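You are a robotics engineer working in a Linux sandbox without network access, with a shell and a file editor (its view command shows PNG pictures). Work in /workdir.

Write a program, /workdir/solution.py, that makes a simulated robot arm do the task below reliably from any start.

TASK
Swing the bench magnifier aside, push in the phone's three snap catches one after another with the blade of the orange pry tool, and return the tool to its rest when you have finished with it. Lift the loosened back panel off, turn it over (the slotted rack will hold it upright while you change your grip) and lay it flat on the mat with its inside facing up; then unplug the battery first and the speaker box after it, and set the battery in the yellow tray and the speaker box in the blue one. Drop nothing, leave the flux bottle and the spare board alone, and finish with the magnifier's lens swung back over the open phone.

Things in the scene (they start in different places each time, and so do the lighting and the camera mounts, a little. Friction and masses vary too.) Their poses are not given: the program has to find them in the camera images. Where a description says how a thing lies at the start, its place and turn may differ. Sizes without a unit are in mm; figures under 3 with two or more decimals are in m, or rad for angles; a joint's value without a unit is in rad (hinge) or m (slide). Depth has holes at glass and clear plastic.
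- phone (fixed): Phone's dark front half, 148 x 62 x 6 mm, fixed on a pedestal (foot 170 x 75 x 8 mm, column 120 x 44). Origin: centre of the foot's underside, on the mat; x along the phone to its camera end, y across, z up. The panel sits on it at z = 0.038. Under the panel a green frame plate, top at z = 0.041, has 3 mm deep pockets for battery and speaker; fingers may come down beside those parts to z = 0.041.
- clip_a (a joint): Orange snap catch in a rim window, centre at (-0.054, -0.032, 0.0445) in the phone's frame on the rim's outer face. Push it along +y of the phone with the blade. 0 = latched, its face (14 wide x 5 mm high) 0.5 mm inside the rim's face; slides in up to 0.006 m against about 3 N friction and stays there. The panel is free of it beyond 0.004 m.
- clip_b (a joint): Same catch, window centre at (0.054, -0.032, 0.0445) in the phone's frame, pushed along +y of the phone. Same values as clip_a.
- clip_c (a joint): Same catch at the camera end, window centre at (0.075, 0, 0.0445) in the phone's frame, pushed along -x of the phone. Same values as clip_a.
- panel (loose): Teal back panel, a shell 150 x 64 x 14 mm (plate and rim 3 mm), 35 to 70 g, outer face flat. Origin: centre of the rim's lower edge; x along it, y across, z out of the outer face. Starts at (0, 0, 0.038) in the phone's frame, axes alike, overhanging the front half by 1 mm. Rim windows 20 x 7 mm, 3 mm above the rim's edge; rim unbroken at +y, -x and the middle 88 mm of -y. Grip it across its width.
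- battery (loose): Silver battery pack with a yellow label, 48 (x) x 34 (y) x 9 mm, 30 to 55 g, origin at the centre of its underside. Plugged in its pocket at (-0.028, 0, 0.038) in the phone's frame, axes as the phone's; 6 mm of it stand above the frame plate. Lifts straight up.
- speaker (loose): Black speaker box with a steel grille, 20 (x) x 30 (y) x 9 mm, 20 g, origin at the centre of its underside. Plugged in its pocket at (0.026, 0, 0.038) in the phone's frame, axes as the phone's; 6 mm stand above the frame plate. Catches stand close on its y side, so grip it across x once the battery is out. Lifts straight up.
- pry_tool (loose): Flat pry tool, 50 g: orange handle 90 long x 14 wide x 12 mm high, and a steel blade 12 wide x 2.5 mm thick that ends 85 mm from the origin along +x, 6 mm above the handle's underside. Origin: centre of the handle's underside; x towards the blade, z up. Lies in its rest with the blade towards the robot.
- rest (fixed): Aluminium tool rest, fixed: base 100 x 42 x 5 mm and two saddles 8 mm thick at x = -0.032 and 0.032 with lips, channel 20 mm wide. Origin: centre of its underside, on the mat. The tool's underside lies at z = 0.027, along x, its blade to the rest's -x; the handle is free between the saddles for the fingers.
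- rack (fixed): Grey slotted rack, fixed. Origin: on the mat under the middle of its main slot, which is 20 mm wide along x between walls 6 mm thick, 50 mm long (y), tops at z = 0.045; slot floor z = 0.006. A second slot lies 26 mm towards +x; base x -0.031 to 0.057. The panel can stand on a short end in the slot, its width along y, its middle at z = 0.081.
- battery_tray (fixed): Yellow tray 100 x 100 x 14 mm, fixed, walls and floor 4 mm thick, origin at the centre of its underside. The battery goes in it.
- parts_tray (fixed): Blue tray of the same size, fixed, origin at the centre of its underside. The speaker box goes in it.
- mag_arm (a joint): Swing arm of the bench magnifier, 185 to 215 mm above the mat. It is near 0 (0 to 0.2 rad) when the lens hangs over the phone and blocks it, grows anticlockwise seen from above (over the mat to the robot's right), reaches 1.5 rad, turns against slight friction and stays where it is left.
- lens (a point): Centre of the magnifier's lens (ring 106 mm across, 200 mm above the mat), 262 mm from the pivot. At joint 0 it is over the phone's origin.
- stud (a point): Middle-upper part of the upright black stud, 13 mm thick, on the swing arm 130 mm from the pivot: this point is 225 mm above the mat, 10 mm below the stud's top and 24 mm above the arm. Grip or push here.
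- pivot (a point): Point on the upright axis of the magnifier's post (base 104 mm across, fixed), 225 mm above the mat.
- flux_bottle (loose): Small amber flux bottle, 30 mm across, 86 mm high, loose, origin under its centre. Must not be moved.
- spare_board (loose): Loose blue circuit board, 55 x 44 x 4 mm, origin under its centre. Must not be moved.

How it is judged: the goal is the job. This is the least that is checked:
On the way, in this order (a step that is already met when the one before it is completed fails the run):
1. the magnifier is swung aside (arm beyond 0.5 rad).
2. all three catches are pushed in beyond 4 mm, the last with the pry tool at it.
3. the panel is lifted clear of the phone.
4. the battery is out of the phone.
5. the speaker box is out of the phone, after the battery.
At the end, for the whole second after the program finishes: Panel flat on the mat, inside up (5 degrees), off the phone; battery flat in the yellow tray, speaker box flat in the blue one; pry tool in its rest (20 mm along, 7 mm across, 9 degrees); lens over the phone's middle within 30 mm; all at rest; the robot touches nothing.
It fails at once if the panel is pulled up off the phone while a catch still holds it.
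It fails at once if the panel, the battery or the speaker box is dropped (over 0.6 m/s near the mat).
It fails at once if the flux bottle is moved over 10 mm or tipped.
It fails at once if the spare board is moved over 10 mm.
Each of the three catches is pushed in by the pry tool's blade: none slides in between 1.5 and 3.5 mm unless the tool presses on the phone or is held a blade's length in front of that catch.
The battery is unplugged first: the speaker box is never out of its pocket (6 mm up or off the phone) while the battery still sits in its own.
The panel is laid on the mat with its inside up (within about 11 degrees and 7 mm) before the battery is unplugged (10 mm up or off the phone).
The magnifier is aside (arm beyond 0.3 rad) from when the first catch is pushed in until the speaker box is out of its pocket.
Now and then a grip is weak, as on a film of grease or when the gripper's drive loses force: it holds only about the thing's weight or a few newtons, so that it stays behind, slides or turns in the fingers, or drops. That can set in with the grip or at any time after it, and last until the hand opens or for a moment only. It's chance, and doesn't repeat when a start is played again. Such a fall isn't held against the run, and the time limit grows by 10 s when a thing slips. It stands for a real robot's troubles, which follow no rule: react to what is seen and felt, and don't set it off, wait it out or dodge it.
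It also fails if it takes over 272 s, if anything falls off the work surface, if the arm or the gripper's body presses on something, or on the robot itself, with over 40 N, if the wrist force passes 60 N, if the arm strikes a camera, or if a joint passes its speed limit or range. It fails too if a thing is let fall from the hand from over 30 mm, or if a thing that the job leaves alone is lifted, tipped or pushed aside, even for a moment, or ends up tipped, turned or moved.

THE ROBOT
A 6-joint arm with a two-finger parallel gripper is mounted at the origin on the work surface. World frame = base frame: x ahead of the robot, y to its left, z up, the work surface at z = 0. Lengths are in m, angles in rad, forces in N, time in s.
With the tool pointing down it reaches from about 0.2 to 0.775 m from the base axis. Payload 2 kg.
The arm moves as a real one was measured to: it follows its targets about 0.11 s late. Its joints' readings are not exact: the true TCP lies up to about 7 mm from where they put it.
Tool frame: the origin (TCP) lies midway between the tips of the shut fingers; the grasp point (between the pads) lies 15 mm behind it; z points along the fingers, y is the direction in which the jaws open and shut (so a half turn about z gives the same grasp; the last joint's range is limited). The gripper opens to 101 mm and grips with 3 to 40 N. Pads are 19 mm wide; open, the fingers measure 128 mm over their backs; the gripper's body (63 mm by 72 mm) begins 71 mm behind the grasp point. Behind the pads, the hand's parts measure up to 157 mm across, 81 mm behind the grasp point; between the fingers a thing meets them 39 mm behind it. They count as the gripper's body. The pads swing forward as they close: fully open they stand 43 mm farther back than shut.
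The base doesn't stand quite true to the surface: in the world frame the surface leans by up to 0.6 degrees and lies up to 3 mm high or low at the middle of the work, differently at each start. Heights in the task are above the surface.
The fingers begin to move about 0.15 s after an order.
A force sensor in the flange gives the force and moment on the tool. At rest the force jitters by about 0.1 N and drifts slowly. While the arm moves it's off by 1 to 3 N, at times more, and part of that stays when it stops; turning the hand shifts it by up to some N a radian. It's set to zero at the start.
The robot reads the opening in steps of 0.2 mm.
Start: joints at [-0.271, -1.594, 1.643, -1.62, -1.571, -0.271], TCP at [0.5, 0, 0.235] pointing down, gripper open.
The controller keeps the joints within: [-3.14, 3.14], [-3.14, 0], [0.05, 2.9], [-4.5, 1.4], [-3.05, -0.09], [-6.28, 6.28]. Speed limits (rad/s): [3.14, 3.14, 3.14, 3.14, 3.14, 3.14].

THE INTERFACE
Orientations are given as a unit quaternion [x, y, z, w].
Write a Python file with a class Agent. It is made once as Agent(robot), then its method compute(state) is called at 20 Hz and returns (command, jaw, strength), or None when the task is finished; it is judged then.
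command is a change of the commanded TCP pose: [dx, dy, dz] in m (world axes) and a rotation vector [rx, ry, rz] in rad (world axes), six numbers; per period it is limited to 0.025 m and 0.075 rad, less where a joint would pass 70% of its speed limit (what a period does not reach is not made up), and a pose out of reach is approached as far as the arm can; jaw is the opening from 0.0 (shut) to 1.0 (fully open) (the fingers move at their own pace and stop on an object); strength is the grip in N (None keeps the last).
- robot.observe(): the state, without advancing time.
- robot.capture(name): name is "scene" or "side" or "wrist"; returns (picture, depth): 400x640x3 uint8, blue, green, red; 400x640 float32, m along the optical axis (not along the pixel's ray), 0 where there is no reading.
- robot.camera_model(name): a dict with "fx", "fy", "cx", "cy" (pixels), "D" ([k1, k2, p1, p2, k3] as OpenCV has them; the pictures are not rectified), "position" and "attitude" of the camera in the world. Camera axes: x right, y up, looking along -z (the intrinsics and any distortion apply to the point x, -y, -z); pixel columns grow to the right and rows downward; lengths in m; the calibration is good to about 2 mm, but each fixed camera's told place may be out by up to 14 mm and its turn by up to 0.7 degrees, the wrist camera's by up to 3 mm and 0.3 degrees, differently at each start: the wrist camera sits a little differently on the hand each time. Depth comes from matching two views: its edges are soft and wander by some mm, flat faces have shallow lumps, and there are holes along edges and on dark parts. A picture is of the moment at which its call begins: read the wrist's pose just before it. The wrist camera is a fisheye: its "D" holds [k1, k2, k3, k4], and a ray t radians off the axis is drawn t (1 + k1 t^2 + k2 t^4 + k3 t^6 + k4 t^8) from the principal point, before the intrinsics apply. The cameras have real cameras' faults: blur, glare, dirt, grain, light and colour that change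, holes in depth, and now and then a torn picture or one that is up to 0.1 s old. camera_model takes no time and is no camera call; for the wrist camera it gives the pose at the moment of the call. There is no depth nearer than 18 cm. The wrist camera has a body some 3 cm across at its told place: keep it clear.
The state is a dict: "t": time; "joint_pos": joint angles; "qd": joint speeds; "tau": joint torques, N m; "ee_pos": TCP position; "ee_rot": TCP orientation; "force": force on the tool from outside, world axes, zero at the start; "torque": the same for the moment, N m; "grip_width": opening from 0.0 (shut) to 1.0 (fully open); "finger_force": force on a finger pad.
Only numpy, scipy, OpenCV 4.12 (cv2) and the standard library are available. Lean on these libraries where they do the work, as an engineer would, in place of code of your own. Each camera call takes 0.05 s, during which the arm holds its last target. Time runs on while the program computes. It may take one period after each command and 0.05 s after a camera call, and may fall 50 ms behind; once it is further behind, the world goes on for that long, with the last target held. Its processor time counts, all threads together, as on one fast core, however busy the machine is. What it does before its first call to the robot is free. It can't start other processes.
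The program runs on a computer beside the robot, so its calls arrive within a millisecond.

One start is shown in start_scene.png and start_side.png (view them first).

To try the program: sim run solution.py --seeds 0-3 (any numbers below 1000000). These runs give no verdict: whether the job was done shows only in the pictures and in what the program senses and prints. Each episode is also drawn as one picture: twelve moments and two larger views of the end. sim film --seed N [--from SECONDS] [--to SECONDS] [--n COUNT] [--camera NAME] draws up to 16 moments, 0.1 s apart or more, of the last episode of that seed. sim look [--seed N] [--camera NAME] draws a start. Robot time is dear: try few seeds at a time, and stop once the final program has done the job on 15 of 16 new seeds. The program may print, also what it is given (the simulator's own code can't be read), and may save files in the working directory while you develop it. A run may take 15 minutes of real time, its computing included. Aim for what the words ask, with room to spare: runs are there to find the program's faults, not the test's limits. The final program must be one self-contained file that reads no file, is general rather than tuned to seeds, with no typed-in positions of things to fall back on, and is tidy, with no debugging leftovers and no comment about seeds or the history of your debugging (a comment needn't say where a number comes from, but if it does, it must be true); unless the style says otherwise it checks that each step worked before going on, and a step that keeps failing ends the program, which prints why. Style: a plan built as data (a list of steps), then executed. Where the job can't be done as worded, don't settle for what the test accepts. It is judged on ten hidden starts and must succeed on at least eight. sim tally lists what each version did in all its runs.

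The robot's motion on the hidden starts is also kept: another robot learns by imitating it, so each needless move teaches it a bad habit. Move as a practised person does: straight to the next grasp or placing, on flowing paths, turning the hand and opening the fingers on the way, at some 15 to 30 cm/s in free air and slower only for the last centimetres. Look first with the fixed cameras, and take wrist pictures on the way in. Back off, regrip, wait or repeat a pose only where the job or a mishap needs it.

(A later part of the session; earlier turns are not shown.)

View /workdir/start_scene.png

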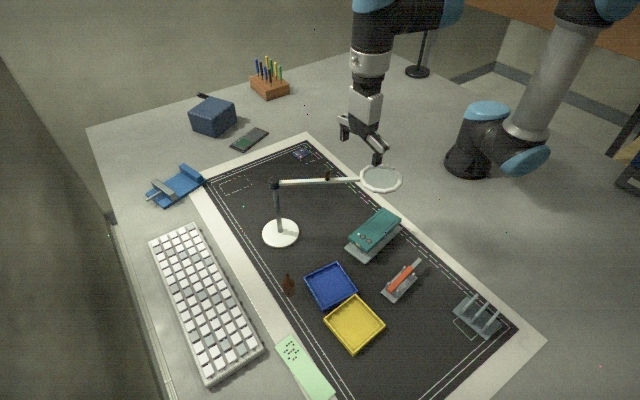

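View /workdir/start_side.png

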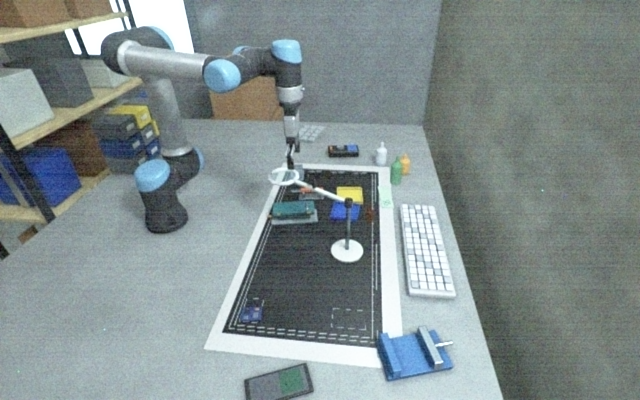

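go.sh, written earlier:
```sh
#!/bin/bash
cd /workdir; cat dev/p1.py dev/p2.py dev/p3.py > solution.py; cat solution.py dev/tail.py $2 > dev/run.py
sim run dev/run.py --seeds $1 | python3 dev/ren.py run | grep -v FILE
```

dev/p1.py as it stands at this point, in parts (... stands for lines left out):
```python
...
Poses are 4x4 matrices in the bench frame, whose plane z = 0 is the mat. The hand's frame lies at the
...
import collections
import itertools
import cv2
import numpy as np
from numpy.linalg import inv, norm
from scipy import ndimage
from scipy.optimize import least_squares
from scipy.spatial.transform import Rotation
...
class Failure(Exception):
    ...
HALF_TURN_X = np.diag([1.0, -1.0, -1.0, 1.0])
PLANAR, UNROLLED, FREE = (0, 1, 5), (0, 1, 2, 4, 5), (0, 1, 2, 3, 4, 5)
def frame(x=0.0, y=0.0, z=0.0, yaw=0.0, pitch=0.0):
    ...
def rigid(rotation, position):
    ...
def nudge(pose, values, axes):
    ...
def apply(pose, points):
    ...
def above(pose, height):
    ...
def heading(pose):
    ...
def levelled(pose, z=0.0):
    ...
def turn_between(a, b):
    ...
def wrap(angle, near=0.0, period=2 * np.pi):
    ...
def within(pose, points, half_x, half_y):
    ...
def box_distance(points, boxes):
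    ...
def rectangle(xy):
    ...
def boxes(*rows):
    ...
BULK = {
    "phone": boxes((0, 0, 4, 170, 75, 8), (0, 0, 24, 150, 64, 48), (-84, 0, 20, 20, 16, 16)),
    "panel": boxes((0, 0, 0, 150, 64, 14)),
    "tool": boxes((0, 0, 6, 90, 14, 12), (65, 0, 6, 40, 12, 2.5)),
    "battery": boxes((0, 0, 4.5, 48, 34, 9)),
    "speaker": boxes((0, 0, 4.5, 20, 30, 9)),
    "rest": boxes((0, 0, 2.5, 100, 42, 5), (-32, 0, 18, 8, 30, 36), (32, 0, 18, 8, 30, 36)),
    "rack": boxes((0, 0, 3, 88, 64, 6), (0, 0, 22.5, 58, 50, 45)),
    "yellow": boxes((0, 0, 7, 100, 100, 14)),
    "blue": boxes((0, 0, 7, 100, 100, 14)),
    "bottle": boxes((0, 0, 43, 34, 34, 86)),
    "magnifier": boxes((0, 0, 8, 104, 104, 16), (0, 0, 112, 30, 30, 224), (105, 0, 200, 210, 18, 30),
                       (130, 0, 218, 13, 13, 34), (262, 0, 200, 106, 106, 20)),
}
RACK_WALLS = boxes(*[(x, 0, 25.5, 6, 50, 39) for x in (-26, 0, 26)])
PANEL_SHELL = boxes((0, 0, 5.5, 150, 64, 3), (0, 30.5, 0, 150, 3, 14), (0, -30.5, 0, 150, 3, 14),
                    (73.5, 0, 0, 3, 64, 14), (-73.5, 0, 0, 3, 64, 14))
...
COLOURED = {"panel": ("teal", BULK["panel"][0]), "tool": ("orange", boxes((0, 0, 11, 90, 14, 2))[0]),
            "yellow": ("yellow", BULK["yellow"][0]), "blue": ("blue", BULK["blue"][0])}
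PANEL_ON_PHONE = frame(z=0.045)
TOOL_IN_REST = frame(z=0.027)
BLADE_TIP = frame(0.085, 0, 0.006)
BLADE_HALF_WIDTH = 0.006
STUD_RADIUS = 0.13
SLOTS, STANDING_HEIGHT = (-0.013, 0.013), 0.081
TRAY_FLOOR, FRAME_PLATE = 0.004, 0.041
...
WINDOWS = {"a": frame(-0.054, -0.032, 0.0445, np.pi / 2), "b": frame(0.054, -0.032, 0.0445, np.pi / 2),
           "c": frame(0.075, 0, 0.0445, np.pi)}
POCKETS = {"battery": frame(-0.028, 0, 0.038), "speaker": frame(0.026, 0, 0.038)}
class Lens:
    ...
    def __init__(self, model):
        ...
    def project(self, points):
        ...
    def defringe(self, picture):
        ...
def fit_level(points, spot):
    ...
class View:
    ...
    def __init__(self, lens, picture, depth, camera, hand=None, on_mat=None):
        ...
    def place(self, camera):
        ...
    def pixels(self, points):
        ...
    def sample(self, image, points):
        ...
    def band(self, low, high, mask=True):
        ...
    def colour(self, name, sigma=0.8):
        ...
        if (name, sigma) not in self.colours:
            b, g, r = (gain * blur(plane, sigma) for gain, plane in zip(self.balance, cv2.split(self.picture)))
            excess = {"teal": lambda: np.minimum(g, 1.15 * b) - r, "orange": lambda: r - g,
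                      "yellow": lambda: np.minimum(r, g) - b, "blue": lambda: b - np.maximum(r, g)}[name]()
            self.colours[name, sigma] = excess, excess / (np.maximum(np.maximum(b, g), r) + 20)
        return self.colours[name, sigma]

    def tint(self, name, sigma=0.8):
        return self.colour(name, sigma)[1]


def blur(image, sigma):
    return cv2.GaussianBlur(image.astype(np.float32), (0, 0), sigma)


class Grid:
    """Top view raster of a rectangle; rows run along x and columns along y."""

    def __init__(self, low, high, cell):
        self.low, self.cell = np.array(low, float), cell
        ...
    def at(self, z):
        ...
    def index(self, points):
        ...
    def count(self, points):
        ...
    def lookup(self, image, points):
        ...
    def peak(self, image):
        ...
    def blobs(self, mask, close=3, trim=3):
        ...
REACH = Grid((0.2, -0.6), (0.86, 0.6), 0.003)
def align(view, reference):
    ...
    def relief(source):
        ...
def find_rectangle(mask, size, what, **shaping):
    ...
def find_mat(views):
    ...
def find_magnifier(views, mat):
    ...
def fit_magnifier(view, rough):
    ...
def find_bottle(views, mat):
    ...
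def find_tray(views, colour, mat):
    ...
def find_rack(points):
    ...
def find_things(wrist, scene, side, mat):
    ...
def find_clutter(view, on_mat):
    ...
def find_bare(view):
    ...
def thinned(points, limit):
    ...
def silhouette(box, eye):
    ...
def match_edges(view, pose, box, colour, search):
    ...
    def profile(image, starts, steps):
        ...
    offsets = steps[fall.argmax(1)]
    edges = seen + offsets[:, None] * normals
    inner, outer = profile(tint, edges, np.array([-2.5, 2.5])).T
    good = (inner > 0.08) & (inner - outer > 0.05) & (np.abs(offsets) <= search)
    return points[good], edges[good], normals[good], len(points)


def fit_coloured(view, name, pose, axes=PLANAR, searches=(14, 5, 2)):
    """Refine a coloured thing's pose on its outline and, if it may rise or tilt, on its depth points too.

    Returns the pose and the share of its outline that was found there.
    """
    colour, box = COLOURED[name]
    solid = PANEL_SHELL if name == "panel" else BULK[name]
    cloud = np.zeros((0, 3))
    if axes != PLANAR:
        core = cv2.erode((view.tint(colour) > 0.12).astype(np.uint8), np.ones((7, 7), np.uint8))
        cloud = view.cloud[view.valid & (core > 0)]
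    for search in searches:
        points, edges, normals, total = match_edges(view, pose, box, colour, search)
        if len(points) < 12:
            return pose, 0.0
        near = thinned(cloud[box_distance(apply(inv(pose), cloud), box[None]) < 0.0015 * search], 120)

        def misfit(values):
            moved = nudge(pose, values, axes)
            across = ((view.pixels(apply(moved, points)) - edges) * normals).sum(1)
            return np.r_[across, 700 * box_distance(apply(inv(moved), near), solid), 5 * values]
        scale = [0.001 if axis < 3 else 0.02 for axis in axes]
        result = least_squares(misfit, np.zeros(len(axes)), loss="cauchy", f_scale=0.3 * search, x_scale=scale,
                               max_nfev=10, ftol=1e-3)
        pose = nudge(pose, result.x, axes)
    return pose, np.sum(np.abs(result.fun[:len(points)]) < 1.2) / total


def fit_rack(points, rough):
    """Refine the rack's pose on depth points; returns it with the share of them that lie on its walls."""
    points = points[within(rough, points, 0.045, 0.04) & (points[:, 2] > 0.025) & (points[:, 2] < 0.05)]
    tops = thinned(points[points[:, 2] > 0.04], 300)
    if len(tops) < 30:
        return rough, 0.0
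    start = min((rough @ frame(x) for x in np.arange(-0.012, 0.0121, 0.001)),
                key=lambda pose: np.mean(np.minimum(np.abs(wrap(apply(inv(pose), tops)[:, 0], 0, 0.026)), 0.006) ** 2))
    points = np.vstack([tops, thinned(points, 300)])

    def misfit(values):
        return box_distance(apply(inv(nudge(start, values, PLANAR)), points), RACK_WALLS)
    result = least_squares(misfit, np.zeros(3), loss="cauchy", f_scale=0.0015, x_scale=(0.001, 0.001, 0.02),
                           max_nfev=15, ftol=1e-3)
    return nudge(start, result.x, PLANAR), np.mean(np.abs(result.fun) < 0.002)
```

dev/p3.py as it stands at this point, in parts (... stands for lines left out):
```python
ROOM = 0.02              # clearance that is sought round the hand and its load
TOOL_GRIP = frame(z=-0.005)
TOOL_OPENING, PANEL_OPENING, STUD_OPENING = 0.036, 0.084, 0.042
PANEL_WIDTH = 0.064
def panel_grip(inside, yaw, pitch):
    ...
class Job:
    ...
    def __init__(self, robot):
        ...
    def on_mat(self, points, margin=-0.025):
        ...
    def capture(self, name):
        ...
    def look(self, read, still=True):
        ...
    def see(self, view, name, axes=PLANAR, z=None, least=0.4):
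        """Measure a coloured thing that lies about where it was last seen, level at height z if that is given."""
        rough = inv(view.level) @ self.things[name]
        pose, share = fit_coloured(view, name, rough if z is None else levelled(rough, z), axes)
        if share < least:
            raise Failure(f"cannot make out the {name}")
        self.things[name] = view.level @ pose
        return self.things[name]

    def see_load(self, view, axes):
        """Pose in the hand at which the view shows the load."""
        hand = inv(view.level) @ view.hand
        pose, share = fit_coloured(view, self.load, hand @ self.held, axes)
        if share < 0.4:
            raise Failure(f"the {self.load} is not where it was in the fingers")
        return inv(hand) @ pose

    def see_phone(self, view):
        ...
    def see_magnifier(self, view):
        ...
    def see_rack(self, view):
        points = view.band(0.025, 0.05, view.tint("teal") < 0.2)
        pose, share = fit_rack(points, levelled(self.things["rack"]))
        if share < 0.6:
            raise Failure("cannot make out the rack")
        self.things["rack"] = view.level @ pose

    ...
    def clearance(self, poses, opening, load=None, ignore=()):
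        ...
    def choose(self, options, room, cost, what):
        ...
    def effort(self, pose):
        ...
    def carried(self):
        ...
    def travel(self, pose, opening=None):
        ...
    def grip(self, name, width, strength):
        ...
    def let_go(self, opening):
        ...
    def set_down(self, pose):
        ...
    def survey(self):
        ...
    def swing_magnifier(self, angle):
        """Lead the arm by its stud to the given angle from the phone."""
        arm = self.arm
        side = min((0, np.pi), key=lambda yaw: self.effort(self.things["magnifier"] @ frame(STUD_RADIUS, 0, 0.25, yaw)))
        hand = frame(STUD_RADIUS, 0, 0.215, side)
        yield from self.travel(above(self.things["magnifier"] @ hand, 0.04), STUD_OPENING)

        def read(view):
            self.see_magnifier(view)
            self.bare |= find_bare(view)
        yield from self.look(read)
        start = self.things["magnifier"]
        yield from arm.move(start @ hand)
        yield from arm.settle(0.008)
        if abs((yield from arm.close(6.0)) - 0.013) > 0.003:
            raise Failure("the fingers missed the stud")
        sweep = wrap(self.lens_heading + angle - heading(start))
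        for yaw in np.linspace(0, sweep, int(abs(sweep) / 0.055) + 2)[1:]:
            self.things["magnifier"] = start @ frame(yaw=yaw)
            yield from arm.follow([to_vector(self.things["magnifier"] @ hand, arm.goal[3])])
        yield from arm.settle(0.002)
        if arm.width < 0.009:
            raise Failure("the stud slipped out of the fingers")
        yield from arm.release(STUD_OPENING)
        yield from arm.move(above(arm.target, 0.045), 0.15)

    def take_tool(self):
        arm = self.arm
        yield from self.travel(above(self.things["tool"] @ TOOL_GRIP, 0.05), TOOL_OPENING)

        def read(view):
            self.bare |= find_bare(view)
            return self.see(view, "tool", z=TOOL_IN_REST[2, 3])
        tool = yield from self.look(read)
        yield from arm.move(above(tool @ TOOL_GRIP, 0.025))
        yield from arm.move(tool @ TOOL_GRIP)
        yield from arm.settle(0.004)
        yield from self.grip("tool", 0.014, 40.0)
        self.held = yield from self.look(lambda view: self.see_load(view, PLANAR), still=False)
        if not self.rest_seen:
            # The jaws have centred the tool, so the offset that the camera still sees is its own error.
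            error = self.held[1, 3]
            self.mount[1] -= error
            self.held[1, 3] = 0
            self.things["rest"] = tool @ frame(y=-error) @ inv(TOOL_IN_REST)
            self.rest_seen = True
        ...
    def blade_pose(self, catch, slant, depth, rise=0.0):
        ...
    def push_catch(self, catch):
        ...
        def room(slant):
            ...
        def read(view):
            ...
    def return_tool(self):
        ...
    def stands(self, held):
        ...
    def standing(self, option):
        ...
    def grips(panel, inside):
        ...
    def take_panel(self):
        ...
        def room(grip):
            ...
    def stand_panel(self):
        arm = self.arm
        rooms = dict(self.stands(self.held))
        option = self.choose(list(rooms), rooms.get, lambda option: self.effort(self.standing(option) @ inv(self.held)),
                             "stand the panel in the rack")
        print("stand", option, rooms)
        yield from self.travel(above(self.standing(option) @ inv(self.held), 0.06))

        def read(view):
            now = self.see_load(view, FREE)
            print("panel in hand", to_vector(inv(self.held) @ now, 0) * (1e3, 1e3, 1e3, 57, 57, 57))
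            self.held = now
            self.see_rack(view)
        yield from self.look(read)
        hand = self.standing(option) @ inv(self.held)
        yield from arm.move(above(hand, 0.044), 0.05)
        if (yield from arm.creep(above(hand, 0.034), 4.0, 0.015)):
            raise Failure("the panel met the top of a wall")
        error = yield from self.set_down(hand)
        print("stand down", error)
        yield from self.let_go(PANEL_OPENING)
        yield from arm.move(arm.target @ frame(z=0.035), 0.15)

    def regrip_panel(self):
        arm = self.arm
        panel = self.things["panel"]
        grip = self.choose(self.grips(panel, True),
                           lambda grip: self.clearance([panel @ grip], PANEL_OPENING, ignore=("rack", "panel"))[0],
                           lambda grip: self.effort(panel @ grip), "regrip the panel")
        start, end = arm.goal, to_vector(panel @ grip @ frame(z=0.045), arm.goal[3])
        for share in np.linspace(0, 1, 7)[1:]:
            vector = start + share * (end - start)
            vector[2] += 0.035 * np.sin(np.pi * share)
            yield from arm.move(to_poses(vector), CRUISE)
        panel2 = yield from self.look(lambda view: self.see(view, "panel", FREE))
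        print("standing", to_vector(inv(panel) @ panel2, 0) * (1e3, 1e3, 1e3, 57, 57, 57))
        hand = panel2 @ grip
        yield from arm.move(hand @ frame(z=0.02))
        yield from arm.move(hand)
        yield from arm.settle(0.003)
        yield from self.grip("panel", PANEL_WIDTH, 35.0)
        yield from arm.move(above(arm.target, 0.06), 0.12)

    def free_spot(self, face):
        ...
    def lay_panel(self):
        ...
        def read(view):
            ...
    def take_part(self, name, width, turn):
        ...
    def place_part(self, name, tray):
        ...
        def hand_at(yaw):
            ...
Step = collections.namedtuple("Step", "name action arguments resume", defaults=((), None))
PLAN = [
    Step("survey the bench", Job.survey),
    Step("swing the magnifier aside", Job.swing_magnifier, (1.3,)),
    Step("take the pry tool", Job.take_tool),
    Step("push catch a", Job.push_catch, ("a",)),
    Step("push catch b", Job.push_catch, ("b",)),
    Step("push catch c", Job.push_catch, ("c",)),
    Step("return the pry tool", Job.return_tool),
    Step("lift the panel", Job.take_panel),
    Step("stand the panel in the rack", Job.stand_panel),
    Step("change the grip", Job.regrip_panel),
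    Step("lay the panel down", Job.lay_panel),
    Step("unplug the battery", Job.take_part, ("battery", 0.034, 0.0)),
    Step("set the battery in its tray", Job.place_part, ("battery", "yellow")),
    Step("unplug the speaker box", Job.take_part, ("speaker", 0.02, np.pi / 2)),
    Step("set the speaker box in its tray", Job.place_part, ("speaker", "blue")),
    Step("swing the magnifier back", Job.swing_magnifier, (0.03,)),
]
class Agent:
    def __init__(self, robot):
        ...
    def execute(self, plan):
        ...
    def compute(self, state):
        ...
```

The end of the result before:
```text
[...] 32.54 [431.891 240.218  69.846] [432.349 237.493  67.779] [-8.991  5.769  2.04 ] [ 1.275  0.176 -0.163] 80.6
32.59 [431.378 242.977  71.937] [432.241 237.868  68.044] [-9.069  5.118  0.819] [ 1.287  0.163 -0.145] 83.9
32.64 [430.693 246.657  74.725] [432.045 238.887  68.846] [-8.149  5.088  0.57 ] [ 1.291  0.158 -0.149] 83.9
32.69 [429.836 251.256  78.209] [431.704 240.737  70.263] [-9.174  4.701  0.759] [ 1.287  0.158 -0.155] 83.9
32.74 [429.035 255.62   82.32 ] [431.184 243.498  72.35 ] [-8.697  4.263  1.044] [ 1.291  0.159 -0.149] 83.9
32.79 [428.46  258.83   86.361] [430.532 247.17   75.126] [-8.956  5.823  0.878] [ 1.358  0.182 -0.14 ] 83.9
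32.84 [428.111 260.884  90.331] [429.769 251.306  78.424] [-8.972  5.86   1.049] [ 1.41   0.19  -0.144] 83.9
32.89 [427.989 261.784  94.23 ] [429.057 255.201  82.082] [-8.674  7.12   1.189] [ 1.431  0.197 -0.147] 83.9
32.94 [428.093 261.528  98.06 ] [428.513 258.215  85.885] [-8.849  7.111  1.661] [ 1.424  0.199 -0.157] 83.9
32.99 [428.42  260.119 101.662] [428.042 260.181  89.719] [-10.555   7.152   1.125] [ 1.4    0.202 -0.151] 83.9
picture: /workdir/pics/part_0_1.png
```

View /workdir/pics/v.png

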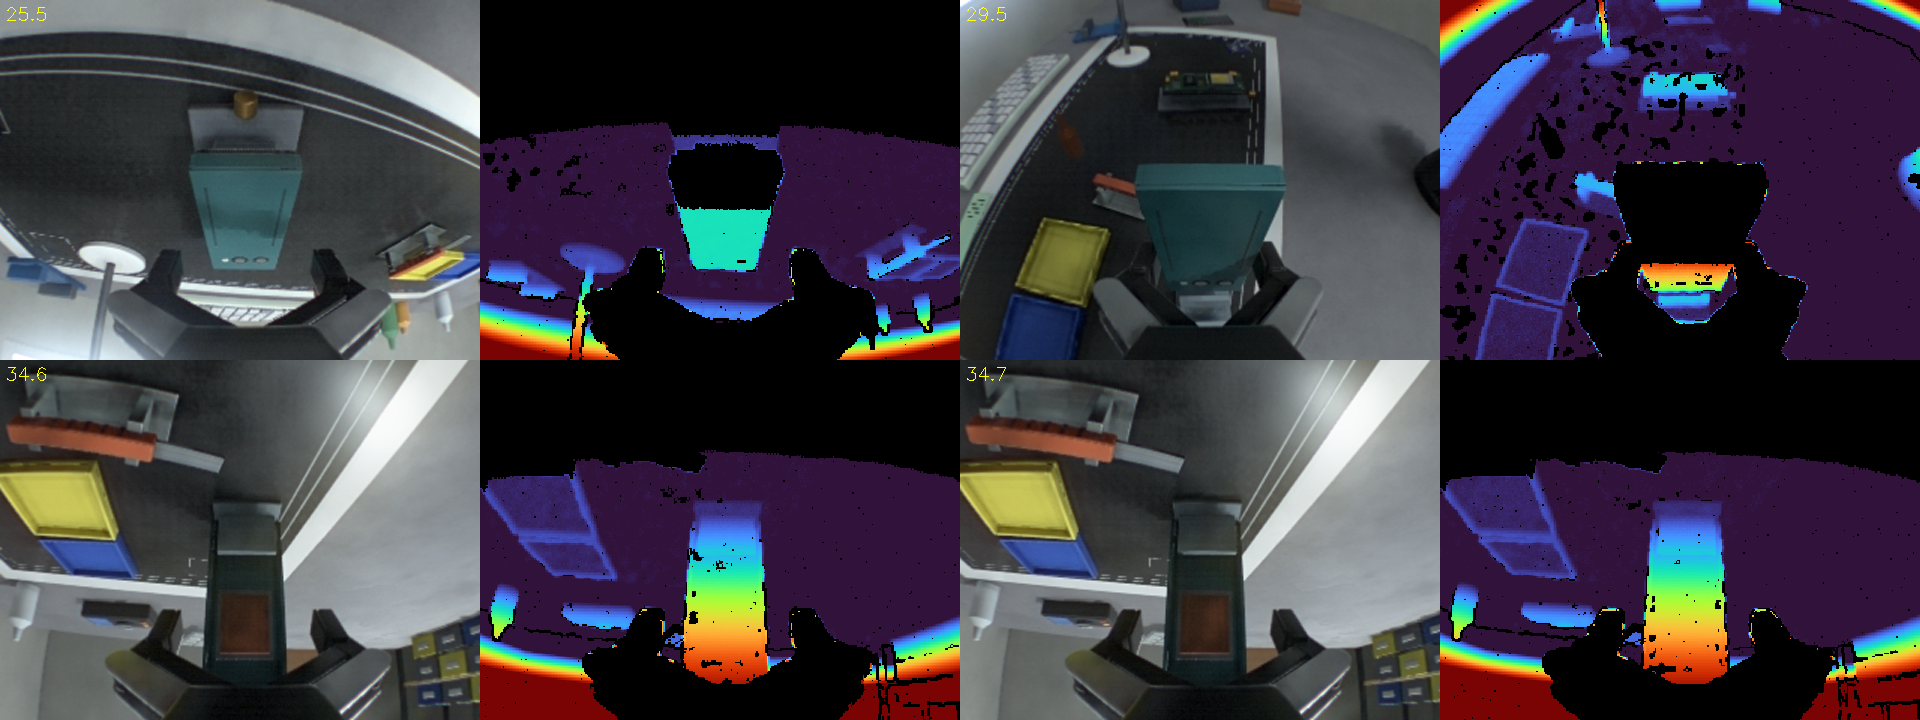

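```bash
cd /workdir; python3 - <<'E'
s=open('dev/p1.py').read()
a=s.index('def fit_coloured'); b=s.index('def fit_rack')
s=s[:a]+'''def fit_thing(view, name, pose, axes=PLANAR, cloud=np.zeros((0, 3))):
    """Refine a thing's pose on its coloured outline and on the points of cloud that lie near it.

    Returns the pose, the share of the outline that was found there and the share of those points on it.
    """
    colour, box = COLOURED[name]
    solid = PANEL_SHELL if name == "panel" else BULK[name]
    cloud = cloud[box_distance(apply(inv(pose), cloud), box[None]) < 0.03]
    for search in (14, 5, 2):
        points, edges, normals, total = match_edges(view, pose, box, colour, search)
        near = thinned(cloud[box_distance(apply(inv(pose), cloud), box[None]) < 0.002 + 0.001 * search], 150)
        if len(points) + len(near) < 12:
            return pose, 0.0, 0.0

        def misfit(values):
            moved = nudge(pose, values, axes)
            across = ((view.pixels(apply(moved, points)) - edges) * normals).sum(1) if len(points) else []
            return np.r_[across, 700 * box_distance(apply(inv(moved), near), solid), 5 * values]
        scale = [0.001 if axis < 3 else 0.02 for axis in axes]
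        result = least_squares(misfit, np.zeros(len(axes)), loss="cauchy", f_scale=0.3 * search, x_scale=scale,
                               max_nfev=10, ftol=1e-3)
        pose = nudge(pose, result.x, axes)
    fits = np.abs(result.fun[:-len(axes)]) < 1.2
    return pose, fits[:len(points)].sum() / total, fits[len(points):].sum() / max(len(near), 50)


'''+s[b:]
s=s.replace('''    def tint(self, name, sigma=0.8):
        return self.colour(name, sigma)[1]
''','''    def tint(self, name, sigma=0.8):
        return self.colour(name, sigma)[1]

    def points_of(self, name):
        """Measured points that lie well inside patches of a colour."""
        core = cv2.erode((self.tint(name) > 0.12).astype(np.uint8), np.ones((7, 7), np.uint8))
        return self.cloud[self.valid & (core > 0)]
''')
open('dev/p1.py','w').write(s)
s=open('dev/p3.py').read()
s=s.replace("pose, share = fit_coloured(view, name, rough if z is None else levelled(rough, z), axes)","pose, share, _ = fit_thing(view, name, rough if z is None else levelled(rough, z), axes)")
s=s.replace('''        pose, share = fit_coloured(view, self.load, hand @ self.held, axes)
        if share < 0.4:''','''        cloud = view.points_of("orange") if self.load == "tool" else view.band(0.015, 0.3)[::3]
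        pose, share, solid = fit_thing(view, self.load, hand @ self.held, axes, cloud)
        print("  load", share, solid)
        if share < 0.4:''')
s=s.replace('''        panel2 = yield from self.look(lambda view: self.see(view, "panel", FREE))
''','''
        def read(view):
            pose, share, solid = fit_thing(view, "panel", inv(view.level) @ panel, (1, 2, 3, 4), view.band(0.05, 0.17))
            rack, q = fit_rack(view.band(0.025, 0.05), levelled(self.things["rack"]))
            print("  standing", share, solid, apply(inv(rack), pose[:3, 3]) * 1000, q)
            if solid < 0.5:
                raise Failure("the panel does not stand in the rack")
            self.things["panel"] = view.level @ pose
            return self.things["panel"]
        panel2 = yield from self.look(read)
''').replace('''        self.things["rack"] = view.level @ pose''','''        print("  rack", share, to_vector(inv(self.things["rack"]) @ view.level @ pose, 0) * (1e3, 1e3, 1e3, 57, 57, 57))
        self.things["rack"] = view.level @ pose''').replace('print("stand", option, rooms)','print("stand", option, rooms[option])')
open('dev/p3.py','w').write(s)
E
time dev/go.sh 1-2
```

```text
seed 1: ran (64.18 s, 0.78 s of it while the program computed)
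  peaks (forces smoothed over 0.04 s; joint_speed as a share of its limit): {'wrist_N': 17.63, 'joint_speed': 0.51}
  printed:
    0.0 s: survey the bench
    1.0 s: swing the magnifier aside
    5.3 s: take the pry tool
      load 1.0 0.9932432432432432
    9.6 s: push catch a
      load 1.0 0.9805825242718447
    a slant 0.0 moved [0.178 0.356 0.534] tip [-7.856  3.258  0.005]
      load 1.0 0.9901960784313726
    a slant 0.0 moved [0.21  0.546 0.228] tip [7.129 0.44  0.515]
    14.0 s: push catch b
      load 1.0 0.9932432432432432
    b slant 0.0 moved [ 0.076  0.506 -0.893] tip [-13.165   1.127  -0.281]
      load 1.0 0.9466666666666667
    b slant 0.0 moved [ 0.305  0.54  -0.068] tip [7.17  0.251 0.174]
    17.0 s: push catch c
      load 1.0 1.0
    c slant 0.0 moved [ 0.115 -0.003  0.057] tip [-13.29    0.689   1.265]
      load 1.0 0.9931506849315068
    c slant 0.0 moved [ 0.004  0.009 -0.42 ] tip [ 6.554 -0.263 -0.084]
    21.3 s: return the pry tool
    tool down -4.218260839139107e-05
    24.3 s: lift the panel
    grip [ 0.498 -0.106  0.035 -2.931  0.648  0.004] 0.051219636448725465
    27.4 s: stand the panel in the rack
    stand (-0.013, 0, 1.5707963267948966) 0.07497820482821128
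      load 0.8880597014925373 0.9902912621359223
    panel in hand [ 1.179  0.201  0.035  0.242 -0.659  0.121]
      rack 0.8011363636363636 [-6.179 -0.04   0.165  1.462  0.182 -0.483]
    stand down -0.002201159106885217
    32.9 s: change the grip
      standing 0.3333333333333333 1.0 [-7.713 -0.883 78.686] 0.6480446927374302
    standing [ 0.074 -0.972  1.557 -0.006  0.355  0.384]
    36.5 s: lay the panel down
    spot [ 0.482  0.023  0.    -1.309 -0.785  0.001]
      load 0.525 0.9854014598540146
    panel in hand [-1.489 -0.38   1.183  0.914 -0.372 -0.627]
    lay down 0.00030630319575947716
    40.0 s: unplug the battery
    height -0.00026008928024492256
    44.5 s: set the battery in its tray
    battery down -4.405790123794334e-05
    48.3 s: unplug the speaker box
    51.9 s: set the speaker box in its tray
    speaker down -1.565462245620413e-05
    56.0 s: swing the magnifier back
seed 2: ran (31.01 s, 0.86 s of it while the program computed)
  peaks (forces smoothed over 0.04 s; joint_speed as a share of its limit): {'wrist_N': 12.38, 'joint_speed': 0.42}
  printed:
    0.0 s: survey the bench
    1.0 s: swing the magnifier aside
    5.5 s: take the pry tool
      load 0.9868421052631579 1.0
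    10.2 s: push catch a
      load 1.0 1.0
    a slant 0.0 moved [ 0.969  0.215 -0.179] tip [-11.042   4.995   0.67 ]
      load 1.0 1.0
    a slant 0.0 moved [0.805 0.232 0.037] tip [ 7.563 -0.185  0.132]
    14.9 s: push catch b
      load 1.0 1.0
    b slant 0.0 moved [ 0.947  0.261 -0.451] tip [-13.433   2.042   0.478]
      load 1.0 1.0
    b slant 0.0 moved [0.955 0.343 0.331] tip [ 7.774 -0.565  0.447]
    18.0 s: push catch c
      load 0.9736842105263158 1.0
    c slant 0.0 moved [ 0.303 -0.028  0.253] tip [-12.199   2.027   1.456]
      load 0.9736842105263158 0.9925925925925926
    c slant 0.0 moved [ 0.251 -0.142 -0.178] tip [ 6.593 -0.421  0.169]
    22.2 s: return the pry tool
    tool down -3.608519944857391e-05
    25.9 s: lift the panel
    grip [ 0.497 -0.1    0.033  2.915  0.523 -0.007] 0.03901442545843542
    29.3 s: stand the panel in the rack
    stand (-0.013, 0, 1.5707963267948966) 0.0387241172987339
    failed it slipped out of the fingers
seed 1 drawn, picture: /workdir/pics/film_33_1.png
seed 2 drawn, picture: /workdir/pics/film_33_2.png
2 run

real	1m50.295s
user	0m0.085s
sys	0m0.048s
```

View /workdir/pics/film_33_1.png

```bash
cd /workdir; python3 - <<'E'
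exec(open('dev/off.py').read())
V=views(1)[-10:]; sheet(V,cols=4,depth=(0,.06))
for st,sent,op,b,load in logs(2):
    if 28.1<st['t']<31: print('%.2f'%st['t'],st['ee_pos']*1e3,st['force'],'%.1f %.1f'%(st['grip_width']*101,st['finger_force']))
E
```

View /workdir/pics/v.png

View /workdir/pics/film_33_2.png

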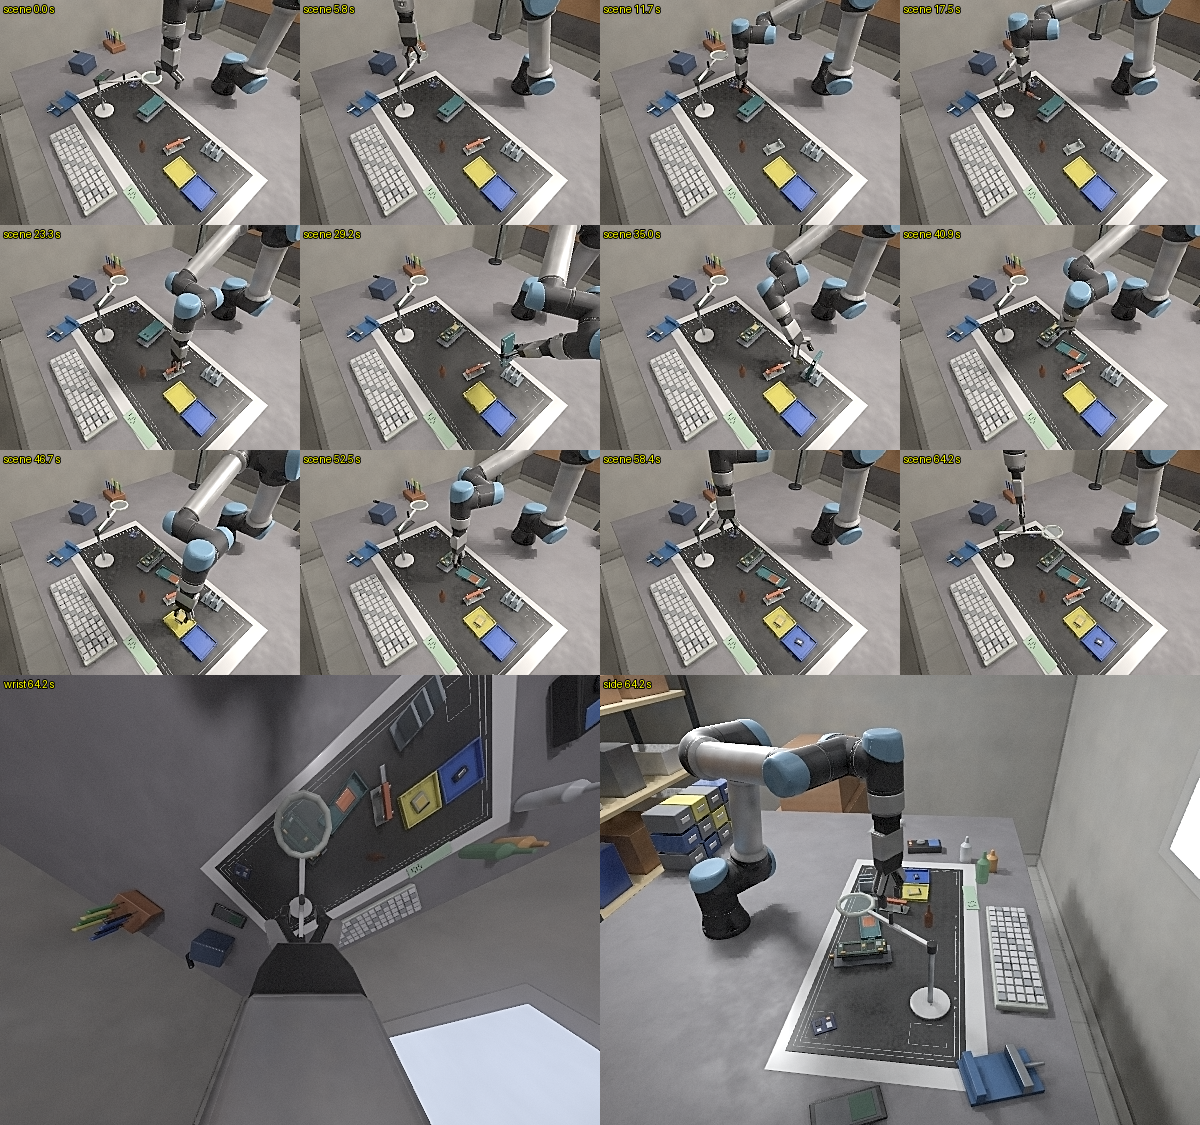

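```text
28.11 [ 495.116 -101.42    49.038] [-4.541  2.308  0.115] 83.9 0.0
28.16 [ 497.73  -102.047   45.812] [-4.859  1.307 -1.655] 83.9 0.0
28.21 [ 500.112 -102.608   42.511] [-3.956  1.759 -0.625] 83.9 0.0
28.26 [ 502.129 -103.032   39.321] [-3.251  1.781 -1.171] 83.9 0.0
28.31 [ 503.743 -103.335   36.479] [-4.58   2.132 -1.278] 83.9 0.0
28.36 [ 505.048 -103.578   34.187] [-3.911  1.966 -0.401] 83.9 0.0
28.41 [ 506.011 -103.754   32.443] [-3.843  2.586 -0.844] 83.9 0.0
28.46 [ 506.652 -103.863   31.268] [-3.182  2.193 -1.252] 83.9 0.0
28.51 [ 506.992 -103.926   30.688] [-3.663  1.99  -1.389] 83.9 0.0
28.56 [ 507.165 -103.969   30.489] [-3.675  2.138 -0.764] 83.9 0.0
28.61 [ 507.241 -103.968   30.408] [-3.471  2.173 -1.259] 79.0 0.0
28.66 [ 507.263 -103.972   30.386] [-3.31   1.718 -1.184] 72.6 0.0
28.71 [ 507.293 -103.997   30.408] [-3.55   1.612 -0.926] 66.2 0.0
28.76 [ 507.638 -104.138   30.864] [-4.768  3.281  2.494] 62.9 39.3
28.81 [ 507.622 -104.13    30.839] [-3.356  2.374  2.618] 62.9 39.2
28.86 [ 507.612 -104.116   30.822] [-3.419  2.315  2.424] 62.9 39.2
28.91 [ 507.609 -104.118   30.827] [-3.436  2.488  1.746] 62.9 39.1
28.96 [ 507.363 -104.033   30.7  ] [-4.494  2.275 -1.322] 63.8 11.9
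29.01 [ 507.238 -103.969   30.985] [-3.797  2.331 -1.435] 64.1 2.5
29.06 [ 507.222 -103.984   31.773] [-3.883  1.761 -1.469] 64.1 1.5
29.11 [ 507.248 -103.995   32.99 ] [-3.567  1.623 -1.665] 64.1 1.3
29.16 [ 507.243 -104.021   34.598] [-3.686  2.071 -1.74 ] 64.1 1.1
29.21 [ 507.24  -104.033   36.828] [-4.568  1.062 -1.348] 64.1 1.1
29.26 [ 507.257 -104.044   39.771] [-4.037  2.085 -1.385] 64.1 1.2
29.31 [ 507.277 -104.093   43.398] [-4.256  2.04  -2.079] 62.7 0.0
29.36 [ 507.33  -104.061   47.692] [-3.38   2.177 -1.356] 54.9 0.0
29.41 [ 507.419 -103.874   52.488] [-4.104  1.992 -1.855] 45.9 0.0
29.46 [ 507.66  -103.594   57.579] [-3.278  2.057 -1.236] 36.7 0.0
29.51 [ 507.964 -103.259   62.367] [-3.355  2.824 -0.598] 27.0 0.0
29.56 [ 508.216 -102.841   66.337] [-3.465  2.905 -0.057] 17.0 0.0
29.61 [ 508.429 -102.405   69.341] [-3.858  1.896 -0.829] 6.9 0.0
29.66 [ 508.649 -101.973   71.358] [-4.22   2.343 -0.65 ] 0.2 0.0
29.71 [ 508.791 -101.685   72.402] [-4.345  2.174 -0.678] 0.0 0.0
```

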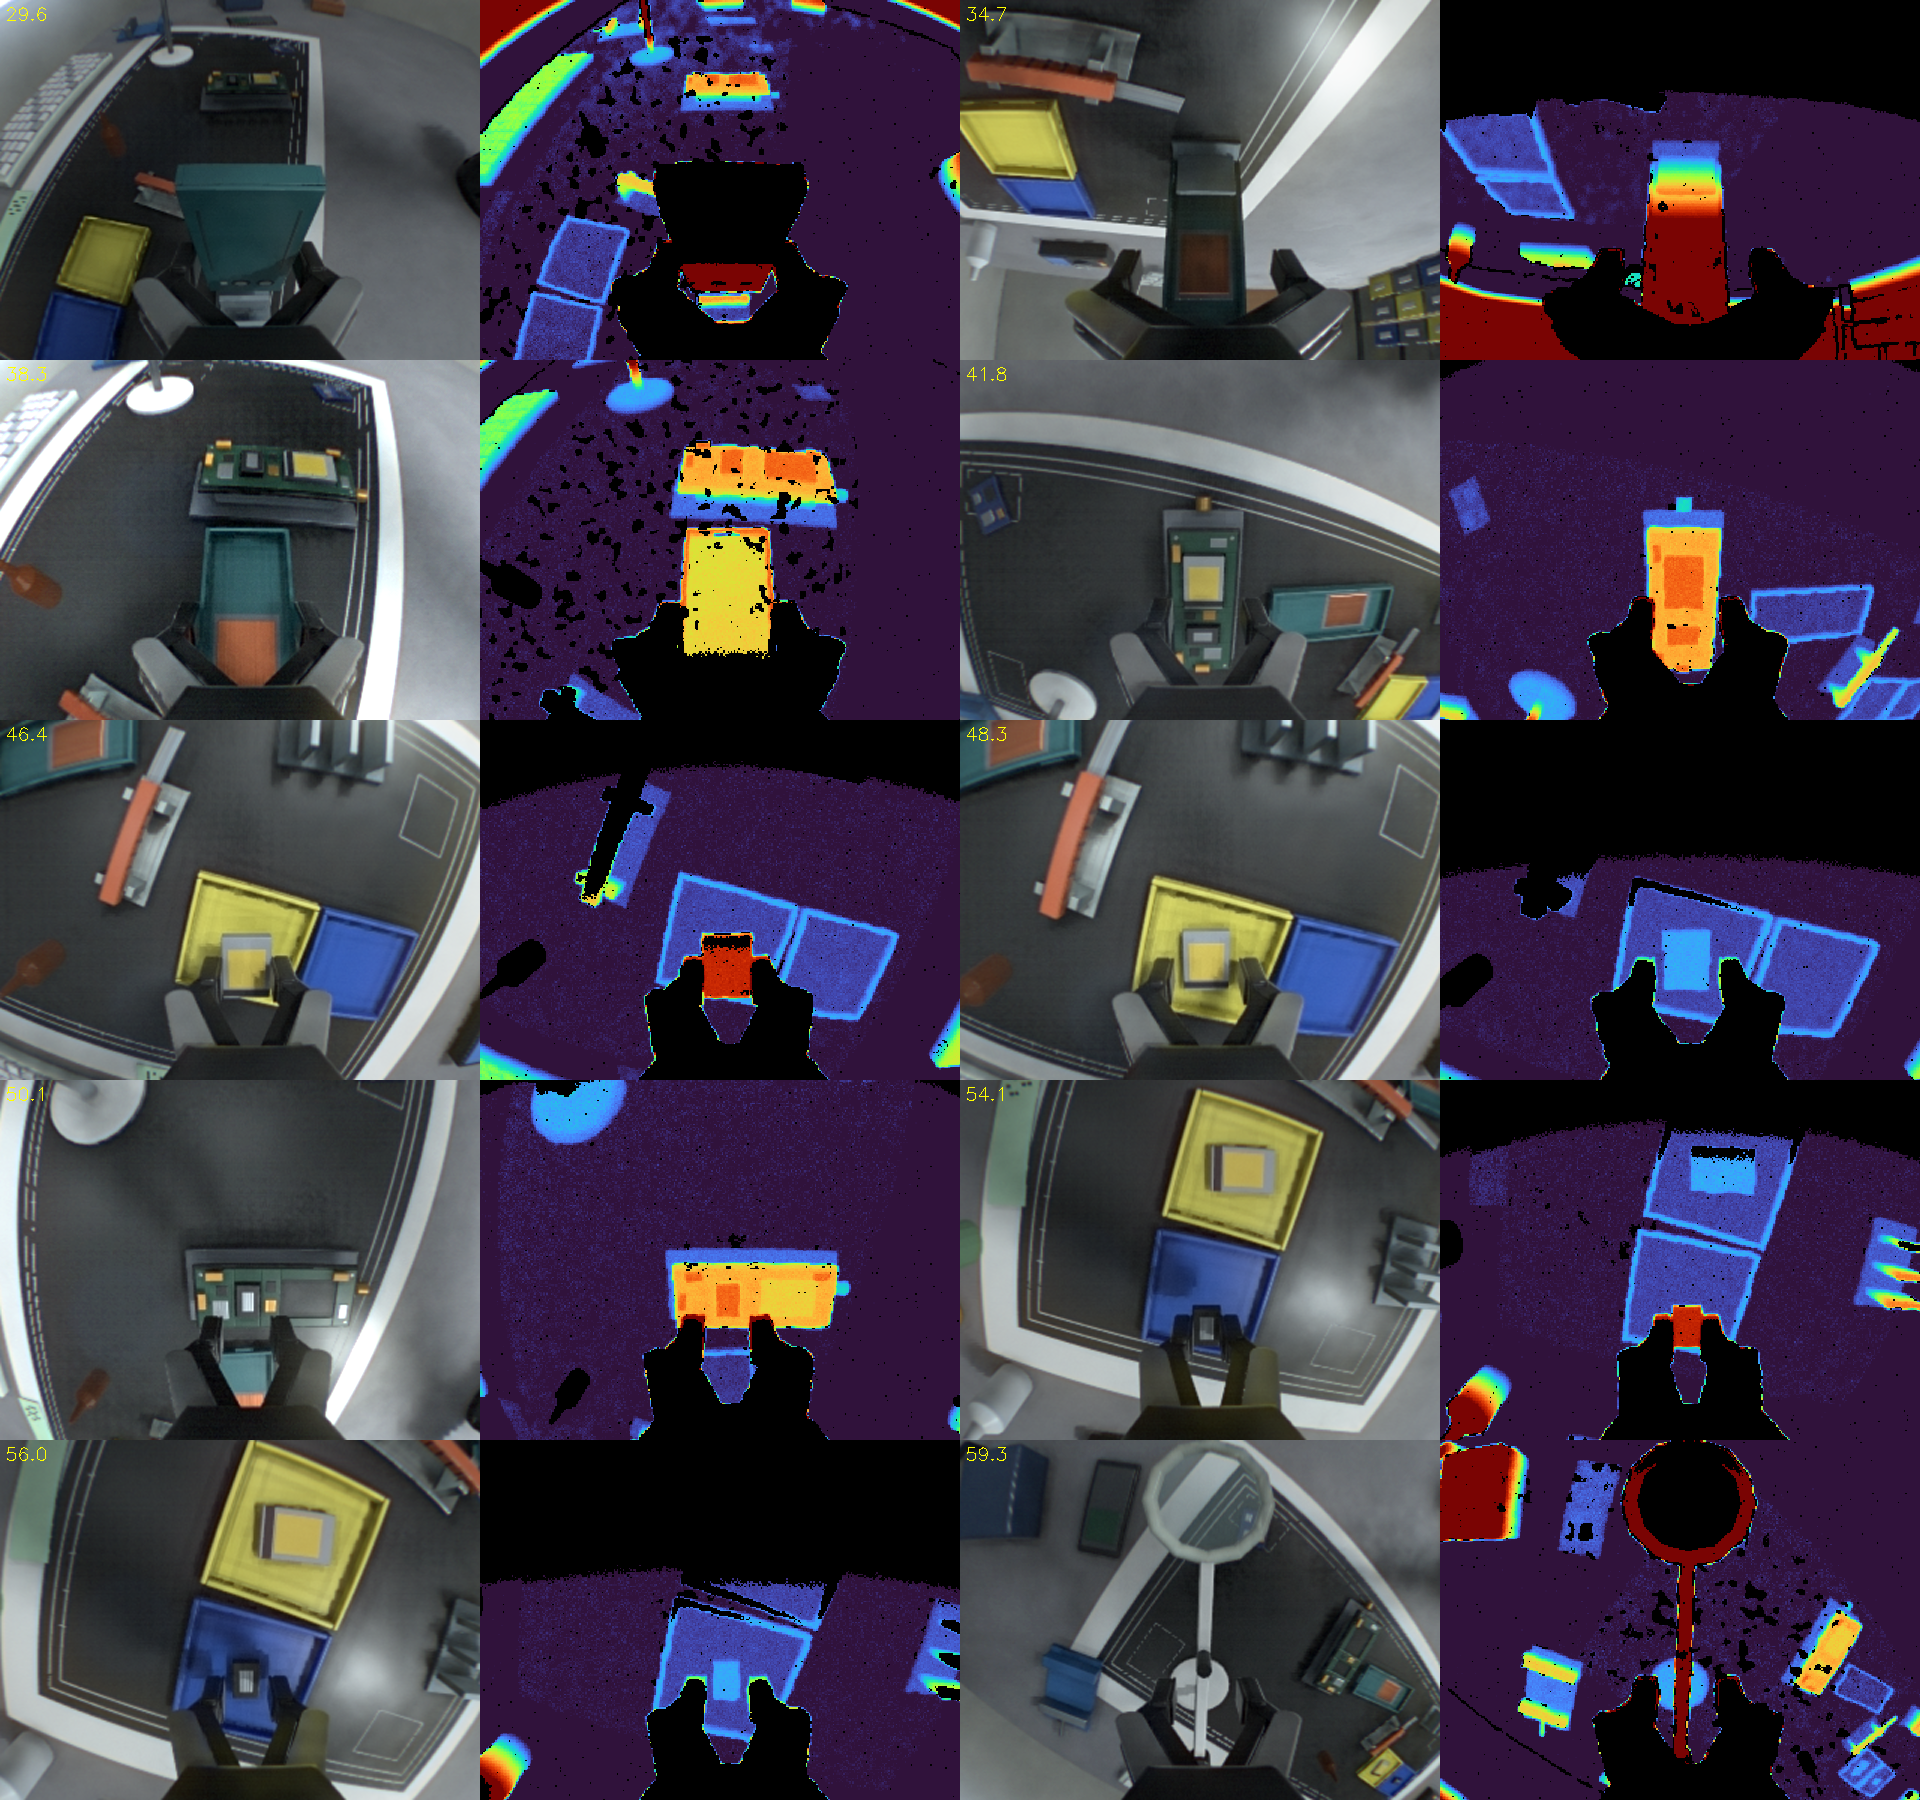

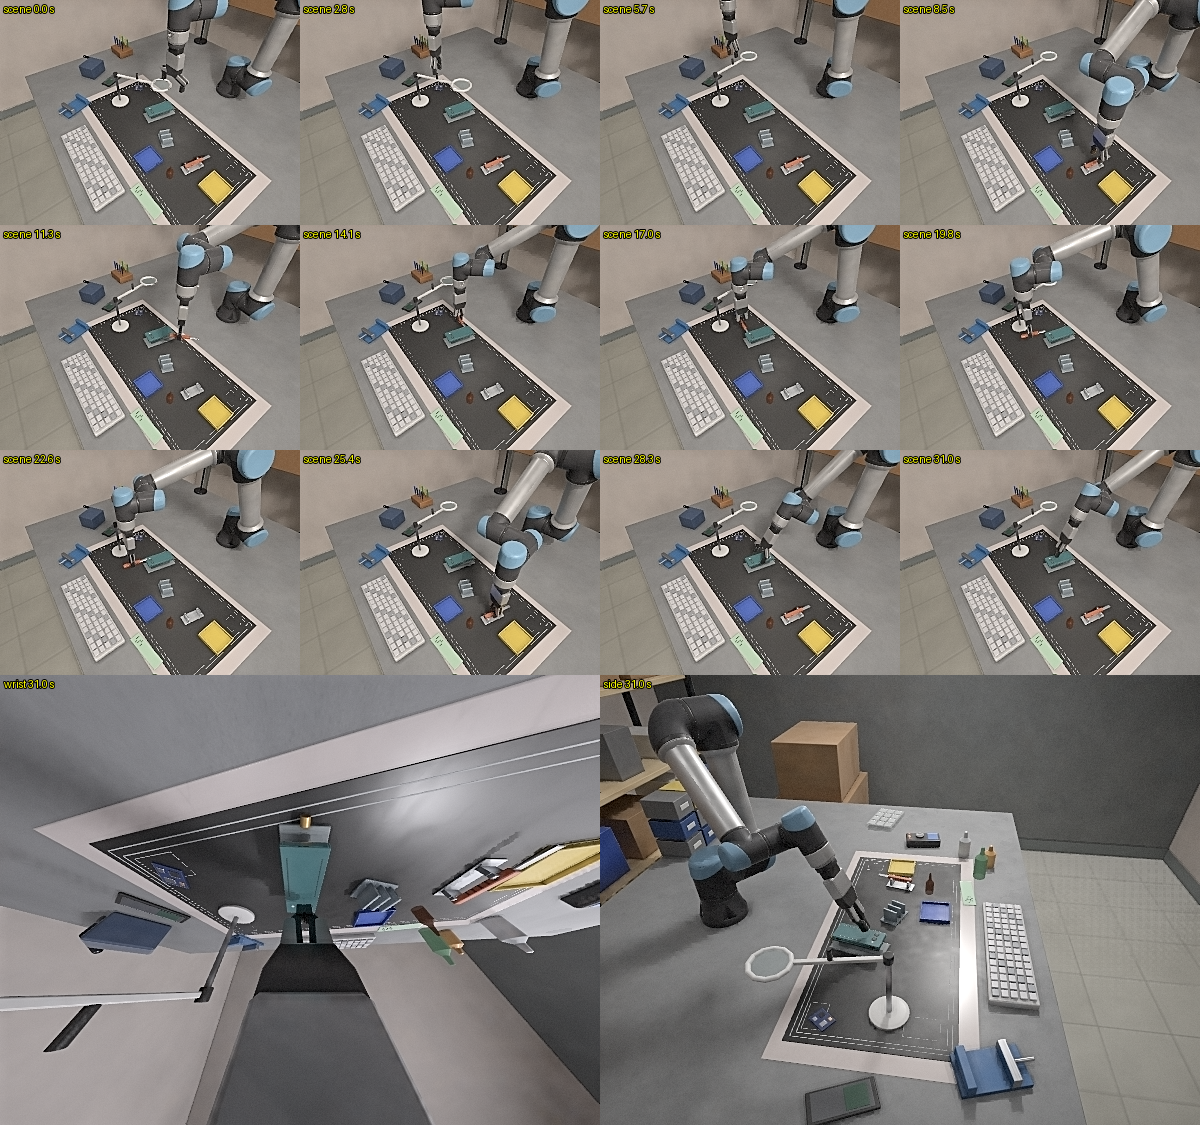

